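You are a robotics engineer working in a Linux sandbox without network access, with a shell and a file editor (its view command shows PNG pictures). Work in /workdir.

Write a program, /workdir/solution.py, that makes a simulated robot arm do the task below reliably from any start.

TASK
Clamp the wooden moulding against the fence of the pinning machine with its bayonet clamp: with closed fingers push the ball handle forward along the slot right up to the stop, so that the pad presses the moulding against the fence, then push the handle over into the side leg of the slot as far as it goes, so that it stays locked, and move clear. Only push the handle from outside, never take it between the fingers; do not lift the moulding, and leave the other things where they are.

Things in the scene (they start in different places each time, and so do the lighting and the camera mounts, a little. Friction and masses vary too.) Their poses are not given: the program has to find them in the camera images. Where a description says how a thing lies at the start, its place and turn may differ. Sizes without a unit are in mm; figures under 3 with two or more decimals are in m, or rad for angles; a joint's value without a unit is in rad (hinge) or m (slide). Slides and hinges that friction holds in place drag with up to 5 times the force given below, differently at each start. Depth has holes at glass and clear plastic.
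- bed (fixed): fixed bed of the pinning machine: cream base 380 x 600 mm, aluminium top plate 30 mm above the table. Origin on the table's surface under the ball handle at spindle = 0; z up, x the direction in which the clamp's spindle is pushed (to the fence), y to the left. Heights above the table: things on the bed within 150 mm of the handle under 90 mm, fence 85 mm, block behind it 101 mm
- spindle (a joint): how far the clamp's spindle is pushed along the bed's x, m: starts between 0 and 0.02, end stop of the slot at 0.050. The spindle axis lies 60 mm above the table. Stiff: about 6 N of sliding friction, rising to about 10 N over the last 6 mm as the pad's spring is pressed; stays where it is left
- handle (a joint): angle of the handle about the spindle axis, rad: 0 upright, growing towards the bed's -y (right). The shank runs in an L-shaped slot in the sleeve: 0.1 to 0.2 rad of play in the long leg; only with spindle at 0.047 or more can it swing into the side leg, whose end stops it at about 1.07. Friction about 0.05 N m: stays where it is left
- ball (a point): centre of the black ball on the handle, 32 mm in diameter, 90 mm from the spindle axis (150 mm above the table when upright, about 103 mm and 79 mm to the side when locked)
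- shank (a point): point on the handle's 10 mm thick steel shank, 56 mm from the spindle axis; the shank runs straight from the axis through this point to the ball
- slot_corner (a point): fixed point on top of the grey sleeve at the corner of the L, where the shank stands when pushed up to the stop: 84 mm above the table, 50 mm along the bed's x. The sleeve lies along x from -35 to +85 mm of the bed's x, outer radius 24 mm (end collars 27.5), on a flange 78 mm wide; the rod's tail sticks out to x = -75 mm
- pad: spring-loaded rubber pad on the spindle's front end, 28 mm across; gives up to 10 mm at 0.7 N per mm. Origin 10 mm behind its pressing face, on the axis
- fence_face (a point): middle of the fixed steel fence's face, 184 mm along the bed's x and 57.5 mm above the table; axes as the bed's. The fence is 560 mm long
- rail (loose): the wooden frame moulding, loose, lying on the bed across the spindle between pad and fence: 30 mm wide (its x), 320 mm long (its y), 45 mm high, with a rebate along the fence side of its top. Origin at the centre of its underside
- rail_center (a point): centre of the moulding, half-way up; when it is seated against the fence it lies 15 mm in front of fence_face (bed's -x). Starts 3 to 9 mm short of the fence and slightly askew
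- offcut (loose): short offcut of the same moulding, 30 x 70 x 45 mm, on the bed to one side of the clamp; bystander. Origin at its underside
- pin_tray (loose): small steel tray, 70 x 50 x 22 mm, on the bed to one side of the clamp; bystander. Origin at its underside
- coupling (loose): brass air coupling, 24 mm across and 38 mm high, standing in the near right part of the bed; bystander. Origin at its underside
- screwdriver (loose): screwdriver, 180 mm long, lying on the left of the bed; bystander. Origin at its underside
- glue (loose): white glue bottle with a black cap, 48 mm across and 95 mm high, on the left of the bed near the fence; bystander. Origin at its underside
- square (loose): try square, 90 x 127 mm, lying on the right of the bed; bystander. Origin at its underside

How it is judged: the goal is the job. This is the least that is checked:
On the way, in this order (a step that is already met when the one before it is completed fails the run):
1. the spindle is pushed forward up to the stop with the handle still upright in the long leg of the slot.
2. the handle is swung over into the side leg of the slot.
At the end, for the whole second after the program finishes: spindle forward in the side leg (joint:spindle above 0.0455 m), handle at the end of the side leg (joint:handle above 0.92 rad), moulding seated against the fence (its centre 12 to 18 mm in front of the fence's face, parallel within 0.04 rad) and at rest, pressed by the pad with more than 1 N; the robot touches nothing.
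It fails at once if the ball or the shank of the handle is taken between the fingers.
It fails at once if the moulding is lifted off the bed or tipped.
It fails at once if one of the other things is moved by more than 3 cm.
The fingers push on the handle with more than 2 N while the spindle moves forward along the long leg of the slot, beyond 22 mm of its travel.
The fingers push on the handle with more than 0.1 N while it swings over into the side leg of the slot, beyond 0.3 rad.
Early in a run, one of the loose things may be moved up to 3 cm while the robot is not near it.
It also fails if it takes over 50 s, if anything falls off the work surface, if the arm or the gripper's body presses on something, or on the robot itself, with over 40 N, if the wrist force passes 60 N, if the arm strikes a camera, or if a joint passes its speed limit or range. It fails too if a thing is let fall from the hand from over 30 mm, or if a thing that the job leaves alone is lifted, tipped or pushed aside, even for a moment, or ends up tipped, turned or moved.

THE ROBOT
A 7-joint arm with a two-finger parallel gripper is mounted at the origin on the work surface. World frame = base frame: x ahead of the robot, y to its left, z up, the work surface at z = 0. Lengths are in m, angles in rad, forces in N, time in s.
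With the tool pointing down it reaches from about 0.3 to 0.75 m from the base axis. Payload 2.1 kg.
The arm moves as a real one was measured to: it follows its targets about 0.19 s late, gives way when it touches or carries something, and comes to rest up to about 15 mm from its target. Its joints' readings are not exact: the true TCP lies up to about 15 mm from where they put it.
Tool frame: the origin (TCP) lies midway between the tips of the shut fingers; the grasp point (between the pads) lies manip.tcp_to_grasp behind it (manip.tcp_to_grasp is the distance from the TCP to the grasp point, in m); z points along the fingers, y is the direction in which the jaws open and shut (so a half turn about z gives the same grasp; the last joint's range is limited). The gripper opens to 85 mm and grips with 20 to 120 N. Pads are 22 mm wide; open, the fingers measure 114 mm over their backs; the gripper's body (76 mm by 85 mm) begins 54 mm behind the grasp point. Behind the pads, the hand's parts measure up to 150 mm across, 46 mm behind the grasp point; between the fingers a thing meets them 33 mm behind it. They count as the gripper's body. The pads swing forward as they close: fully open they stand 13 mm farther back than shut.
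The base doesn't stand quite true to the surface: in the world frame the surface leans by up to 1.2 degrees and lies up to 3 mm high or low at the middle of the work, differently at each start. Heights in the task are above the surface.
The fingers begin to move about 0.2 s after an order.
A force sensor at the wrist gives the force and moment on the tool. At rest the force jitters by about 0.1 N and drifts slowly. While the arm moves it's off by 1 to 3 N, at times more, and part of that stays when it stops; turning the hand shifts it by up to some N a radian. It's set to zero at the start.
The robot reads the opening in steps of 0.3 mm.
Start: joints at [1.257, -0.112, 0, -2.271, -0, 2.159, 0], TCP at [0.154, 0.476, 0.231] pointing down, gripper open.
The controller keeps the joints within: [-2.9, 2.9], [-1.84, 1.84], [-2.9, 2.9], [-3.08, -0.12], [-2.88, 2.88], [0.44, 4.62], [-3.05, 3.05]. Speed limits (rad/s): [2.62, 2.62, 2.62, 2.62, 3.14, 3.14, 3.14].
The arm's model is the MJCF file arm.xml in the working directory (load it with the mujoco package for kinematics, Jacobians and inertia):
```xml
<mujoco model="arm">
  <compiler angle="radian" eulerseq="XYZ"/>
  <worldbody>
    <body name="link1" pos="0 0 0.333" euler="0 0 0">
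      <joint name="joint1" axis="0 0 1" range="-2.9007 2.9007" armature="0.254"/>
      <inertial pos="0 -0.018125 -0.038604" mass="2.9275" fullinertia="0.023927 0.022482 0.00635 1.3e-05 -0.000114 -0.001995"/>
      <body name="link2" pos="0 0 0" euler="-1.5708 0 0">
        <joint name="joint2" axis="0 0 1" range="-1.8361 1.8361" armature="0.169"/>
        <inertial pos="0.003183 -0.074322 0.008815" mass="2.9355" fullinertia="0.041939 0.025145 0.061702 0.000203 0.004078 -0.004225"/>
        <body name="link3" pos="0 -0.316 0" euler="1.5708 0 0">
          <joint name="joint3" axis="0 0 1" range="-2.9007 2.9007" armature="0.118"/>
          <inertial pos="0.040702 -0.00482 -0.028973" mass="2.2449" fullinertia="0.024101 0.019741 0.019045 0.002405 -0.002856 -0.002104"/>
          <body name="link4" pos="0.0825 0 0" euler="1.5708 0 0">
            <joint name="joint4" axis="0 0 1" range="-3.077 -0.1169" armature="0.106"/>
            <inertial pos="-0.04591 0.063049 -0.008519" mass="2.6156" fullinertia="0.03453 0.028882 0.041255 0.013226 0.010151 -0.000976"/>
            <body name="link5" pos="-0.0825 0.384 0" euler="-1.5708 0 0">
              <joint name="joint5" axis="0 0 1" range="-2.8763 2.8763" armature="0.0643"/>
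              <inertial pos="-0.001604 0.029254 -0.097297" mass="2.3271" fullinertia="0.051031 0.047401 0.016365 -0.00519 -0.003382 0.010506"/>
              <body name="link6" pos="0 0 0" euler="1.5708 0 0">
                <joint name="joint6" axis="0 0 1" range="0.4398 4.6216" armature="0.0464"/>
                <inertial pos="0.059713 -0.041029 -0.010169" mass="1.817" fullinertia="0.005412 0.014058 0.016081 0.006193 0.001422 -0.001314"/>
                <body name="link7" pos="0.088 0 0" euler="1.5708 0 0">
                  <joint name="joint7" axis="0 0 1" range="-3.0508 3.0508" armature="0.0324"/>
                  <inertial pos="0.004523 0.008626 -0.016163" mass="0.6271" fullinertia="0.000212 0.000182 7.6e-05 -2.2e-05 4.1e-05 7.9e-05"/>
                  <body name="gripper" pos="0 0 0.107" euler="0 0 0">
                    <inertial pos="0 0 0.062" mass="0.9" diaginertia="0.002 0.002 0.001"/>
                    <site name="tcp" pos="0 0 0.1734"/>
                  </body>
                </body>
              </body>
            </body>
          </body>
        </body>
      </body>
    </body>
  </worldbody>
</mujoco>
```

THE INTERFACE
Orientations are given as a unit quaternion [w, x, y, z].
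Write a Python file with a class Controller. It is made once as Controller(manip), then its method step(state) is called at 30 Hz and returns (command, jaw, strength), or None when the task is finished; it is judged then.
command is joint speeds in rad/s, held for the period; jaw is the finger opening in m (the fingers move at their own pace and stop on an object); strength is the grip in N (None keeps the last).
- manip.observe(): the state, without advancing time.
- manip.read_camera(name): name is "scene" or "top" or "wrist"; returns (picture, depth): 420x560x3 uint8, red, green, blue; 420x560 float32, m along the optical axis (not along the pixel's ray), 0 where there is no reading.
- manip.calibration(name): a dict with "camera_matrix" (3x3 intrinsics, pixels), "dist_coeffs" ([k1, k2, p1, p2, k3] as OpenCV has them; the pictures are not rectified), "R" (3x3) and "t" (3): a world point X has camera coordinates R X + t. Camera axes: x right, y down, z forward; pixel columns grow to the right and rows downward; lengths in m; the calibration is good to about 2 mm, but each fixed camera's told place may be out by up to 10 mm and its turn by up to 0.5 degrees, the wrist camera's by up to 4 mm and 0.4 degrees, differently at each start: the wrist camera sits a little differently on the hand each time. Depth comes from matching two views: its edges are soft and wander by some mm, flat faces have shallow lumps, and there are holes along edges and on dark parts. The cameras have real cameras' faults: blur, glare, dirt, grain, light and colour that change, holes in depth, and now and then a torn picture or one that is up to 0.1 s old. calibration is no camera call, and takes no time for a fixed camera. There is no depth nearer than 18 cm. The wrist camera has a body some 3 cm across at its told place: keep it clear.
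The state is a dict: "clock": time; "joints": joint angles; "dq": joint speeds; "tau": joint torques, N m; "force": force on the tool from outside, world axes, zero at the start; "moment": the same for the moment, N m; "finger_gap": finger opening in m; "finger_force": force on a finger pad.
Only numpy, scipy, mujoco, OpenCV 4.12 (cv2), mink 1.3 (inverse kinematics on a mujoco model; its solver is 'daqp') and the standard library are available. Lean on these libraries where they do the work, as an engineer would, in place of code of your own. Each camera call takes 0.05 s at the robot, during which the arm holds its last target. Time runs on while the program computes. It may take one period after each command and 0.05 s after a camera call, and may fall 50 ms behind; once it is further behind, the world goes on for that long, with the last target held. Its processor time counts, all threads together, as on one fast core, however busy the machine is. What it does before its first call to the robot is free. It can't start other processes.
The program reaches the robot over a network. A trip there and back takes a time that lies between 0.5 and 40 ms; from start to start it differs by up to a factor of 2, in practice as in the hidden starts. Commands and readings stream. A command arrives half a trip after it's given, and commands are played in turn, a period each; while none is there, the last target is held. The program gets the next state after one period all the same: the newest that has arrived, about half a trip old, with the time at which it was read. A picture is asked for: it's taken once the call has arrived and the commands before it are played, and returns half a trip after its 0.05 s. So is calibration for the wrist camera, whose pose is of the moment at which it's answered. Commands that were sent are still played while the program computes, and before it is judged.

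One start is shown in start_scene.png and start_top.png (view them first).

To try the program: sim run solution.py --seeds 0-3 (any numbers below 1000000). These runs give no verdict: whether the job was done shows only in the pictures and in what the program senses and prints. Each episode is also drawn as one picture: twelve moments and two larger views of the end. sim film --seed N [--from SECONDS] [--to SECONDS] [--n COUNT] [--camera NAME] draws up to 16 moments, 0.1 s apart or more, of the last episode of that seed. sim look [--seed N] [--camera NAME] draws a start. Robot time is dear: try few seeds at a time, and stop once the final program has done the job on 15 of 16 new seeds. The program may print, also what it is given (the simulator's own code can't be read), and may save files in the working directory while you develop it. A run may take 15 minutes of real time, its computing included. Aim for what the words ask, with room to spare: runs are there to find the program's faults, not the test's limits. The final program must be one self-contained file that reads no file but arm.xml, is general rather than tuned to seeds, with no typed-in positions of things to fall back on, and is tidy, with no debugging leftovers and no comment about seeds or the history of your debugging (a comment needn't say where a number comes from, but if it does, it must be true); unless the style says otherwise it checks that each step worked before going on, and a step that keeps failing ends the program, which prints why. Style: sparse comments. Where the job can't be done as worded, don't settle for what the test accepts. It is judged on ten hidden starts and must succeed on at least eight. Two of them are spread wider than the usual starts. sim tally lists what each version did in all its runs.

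View /workdir/start_scene.png

View /workdir/start_top.png

```bash
cd /workdir; ls -la; sim --help; sim run --help; sim look --help; sim film --help; nproc; python -V
```

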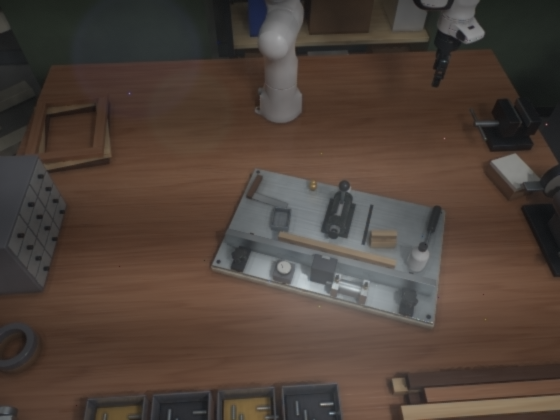

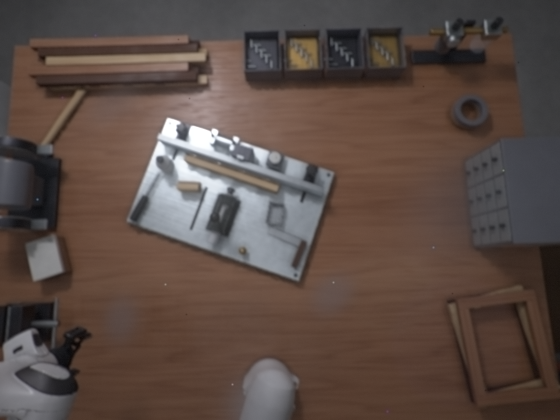

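```text
total 460
drwxr-xr-x  3 agent agent   4096 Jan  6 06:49 .
drwxr-xr-x 23 root  root    4096 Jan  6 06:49 ..
-rw-r--r--  1 agent agent   2519 Jan  1  1970 arm.xml
drwxr-xr-x  2 agent agent   4096 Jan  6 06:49 pics
-rw-r--r--  1 agent agent 214380 Jan  1  1970 start_scene.png
-rw-r--r--  1 agent agent 233889 Jan  1  1970 start_top.png
usage: sim [-h] {run,look,film,tally} ...

positional arguments:
  {run,look,film,tally}

options:
  -h, --help            show this help message and exit
usage: sim run [-h] [--seeds SEEDS] [--film] program

positional arguments:
  program

options:
  -h, --help     show this help message and exit
  --seeds SEEDS
  --film
usage: sim look [-h] [--seed SEED] [--camera CAMERA]

options:
  -h, --help       show this help message and exit
  --seed SEED
  --camera CAMERA
usage: sim film [-h] [--seed SEED] [--from START] [--to STOP] [--n N]
                [--camera CAMERA]

options:
  -h, --help       show this help message and exit
  --seed SEED
  --from START
  --to STOP
  --n N
  --camera CAMERA
4
Python 3.13.15
```

```bash
cd /workdir; for s in 0 1 2 3 4 5; do sim look --seed $s --camera top; done; sim look --seed 0 --camera wrist; sim look --seed 0; ls pics; sim tally
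```

```text
picture: /workdir/pics/look_1.png
picture: /workdir/pics/look_2.png
picture: /workdir/pics/look_3.png
picture: /workdir/pics/look_4.png
picture: /workdir/pics/look_5.png
picture: /workdir/pics/look_6.png
picture: /workdir/pics/look_7.png
picture: /workdir/pics/look_8.png
look_1.png
look_2.png
look_3.png
look_4.png
look_5.png
look_6.png
look_7.png
look_8.png
no runs yet
```

```bash
cd /workdir; python -c "
import cv2,numpy as np
I=[cv2.imread(f'pics/look_{i}.png') for i in range(1,9)]
print([i.shape for i in I])
cv2.imwrite('m.png',np.vstack([np.hstack(I[0:3]),np.hstack(I[3:6]),np.hstack([I[6],I[7],I[7]*0])]))"
```

View /workdir/m.png

```text
[(420, 560, 3), (420, 560, 3), (420, 560, 3), (420, 560, 3), (420, 560, 3), (420, 560, 3), (420, 560, 3), (420, 560, 3)]
```

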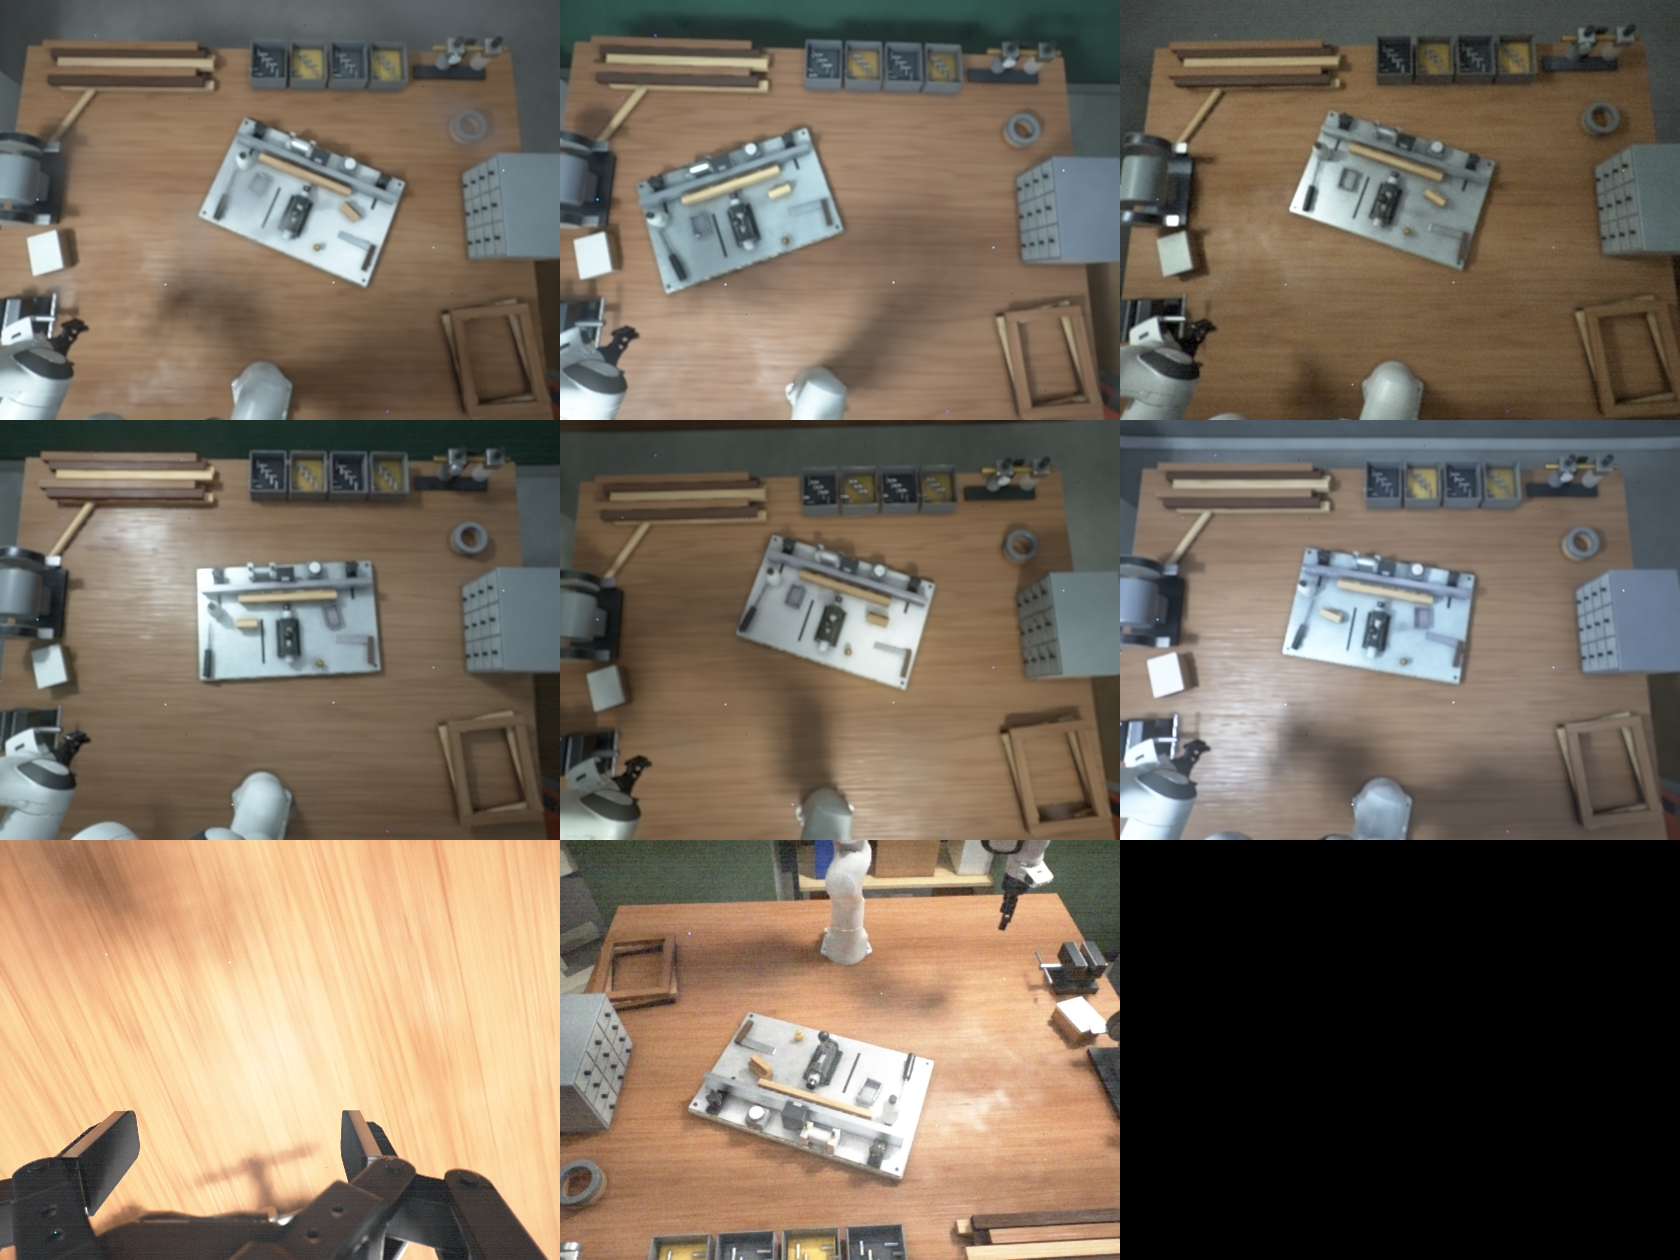

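```bash
cd /workdir; mkdir -p data; cat > cap.py <<'E'
import numpy as np, pickle, time, os
class Controller:
    def __init__(s, m):
        s.m=m
    def step(s, st):
        d={'st':st,'g':s.m.tcp_to_grasp}
        for n in ('top','scene','wrist'):
            d[n]=[s.m.read_camera(n) for _ in range(2)], s.m.calibration(n)
        k=len([f for f in os.listdir('data') if f.startswith('cap')])
        pickle.dump(d,open(f'data/cap{k}.pkl','wb'))
        print(k,st,s.m.tcp_to_grasp)
        for n in ('top','scene','wrist'):
            c=d[n][1]; print(n,c, -np.array(c['R']).T@c['t'])
        return None
E
sim run cap.py --seeds 0; sim run cap.py --seeds 1 | tail -3;  ls data
```

```text
seed 0: ran (1.62 s)
  peaks (forces smoothed over 0.04 s; joint_speed as a share of its limit): {'wrist_N': 0.03, 'joint_speed': 0.0}
  printed:
    0 {'clock': 0.0, 'joints': array([ 1.25697709e+00, -1.11134557e-01,  4.40192594e-05, -2.27244172e+00,
           -1.99167160e-07,  2.15922759e+00,  4.33157531e-05]), 'dq': array([-0.00082453,  0.00026956, -0.00018092,  0.00035591,  0.00051616,
            0.00129062,  0.00031156]), 'tau': array([ -0.13146617, -27.28743623,  -0.20488815,  22.93455395,
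             0.64873855,   2.42819599,   0.09642706]), 'force': array([0., 0., 0.]), 'moment': array([-0.00266024, -0.00172074, -0.00400142]), 'finger_force': 0.0, 'finger_gap': 0.085255} 0.0187
    top {'camera_matrix': array([[373.12333333,   0.        , 279.5       ],
           [  0.        , 373.12333333, 209.5       ],
           [  0.        ,   0.        ,   1.        ]]), 'dist_coeffs': array([-0.05,  0.06,  0.  ,  0.  ,  0.  ]), 'R': array([[ 0.00805552, -0.99990989, -0.01073843],
           [-0.98416383, -0.00602609, -0.17715878],
           [ 0.17707811,  0.01199548, -0.9841237 ]]), 't': array([-0.05273107,  0.55496143,  1.17288982])} [ 0.33890463 -0.06345145  1.25201871]
    scene {'camera_matrix': array([[464.2925,   0.    , 279.5   ],
           [  0.    , 464.2925, 209.5   ],
           [  0.    ,   0.    ,   1.    ]]), 'dist_coeffs': array([0., 0., 0., 0., 0.]), 'R': array([[ 0.05478862,  0.99830215,  0.01977451],
           [ 0.7818843 , -0.03057722, -0.62267325],
           [-0.62101139,  0.04957679, -0.78223206]]), 't': array([ 0.01948313, -0.34812458,  1.70939333])} [ 1.33267842 -0.11484096  1.11998914]
    wrist {'camera_matrix': array([[338.93125,   0.     , 288.03125],
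           [  0.     , 338.4675 , 212.69375],
           [  0.     ,   0.     ,   1.     ]]), 'dist_coeffs': array([-0.05678,  0.06827, -0.00022,  0.00083, -0.02181]), 'R': array([[-9.51232785e-01,  3.08473679e-01, -4.22316978e-04],
           [ 2.97921777e-01,  9.19047441e-01,  2.58058940e-01],
           [ 7.99925198e-02,  2.45348307e-01, -9.66129083e-01]]), 't': array([-0.02225026, -0.51531545,  0.24805037])} [0.11251635 0.41960422 0.37262104]
1 run
           [ 2.97922606e-01,  9.19050301e-01,  2.58047797e-01],
           [ 7.99890406e-02,  2.45337721e-01, -9.66132059e-01]]), 't': array([-0.02224851, -0.51532098,  0.24804521])} [0.11252136 0.41961413 0.37261248]
1 run
cap0.pkl
cap1.pkl
```

```bash
cd /workdir; cat > viz.py <<'E'
import numpy as np, cv2, pickle
def cloud(depth, c):
    v,u=np.mgrid[:depth.shape[0],:depth.shape[1]]
    n=cv2.undistortPoints(np.c_[u.ravel(),v.ravel()].astype(np.float32)[:,None],c['camera_matrix'],c['dist_coeffs'])[:,0]
    P=np.c_[n,np.ones(len(n))]*depth.reshape(-1,1)
    return ((P-c['t'])@c['R']).reshape(*depth.shape,3)
def hv(depth,c,lo=-.01,hi=.17):
    z=cloud(depth,c)[...,2]
    im=cv2.applyColorMap(np.uint8(np.clip((z-lo)/(hi-lo),0,1)*255),cv2.COLORMAP_TURBO); im[depth==0]=0
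    return im
E
python -c "
from viz import *
rows=[]
for k in (0,1):
    d=pickle.load(open(f'data/cap{k}.pkl','rb'))
    rows.append(np.hstack([hv(d[n][0][0][1],d[n][1]) for n in ('top','scene','wrist')]))
cv2.imwrite('m.png',np.vstack(rows))
import mujoco
m=mujoco.MjModel.from_xml_path('arm.xml');D=mujoco.MjData(m);D.qpos[:]=d['st']['joints'];mujoco.mj_kinematics(m,D)
R=D.site_xmat[0].reshape(3,3);p=D.site_xpos[0];c=d['wrist'][1]
print(R,p,R.T@(-c['R'].T@c['t']-p),R.T@c['R'].T)
"
```

View /workdir/m.png

```text
[[ 3.08653964e-01  9.51174172e-01 -6.51770981e-04]
 [ 9.51172141e-01 -3.08654652e-01 -1.96565021e-03]
 [-2.07084785e-03 -1.32406719e-05 -9.99997856e-01]] [0.15410491 0.47490654 0.2303148 ] [-0.0657222  -0.02248882 -0.14216158] [[-1.89433369e-04  9.65595658e-01  2.60048053e-01]
 [-9.99999887e-01 -2.96279426e-04  3.71672770e-04]
 [ 4.35932500e-04 -2.60047953e-01  9.65595605e-01]]
```

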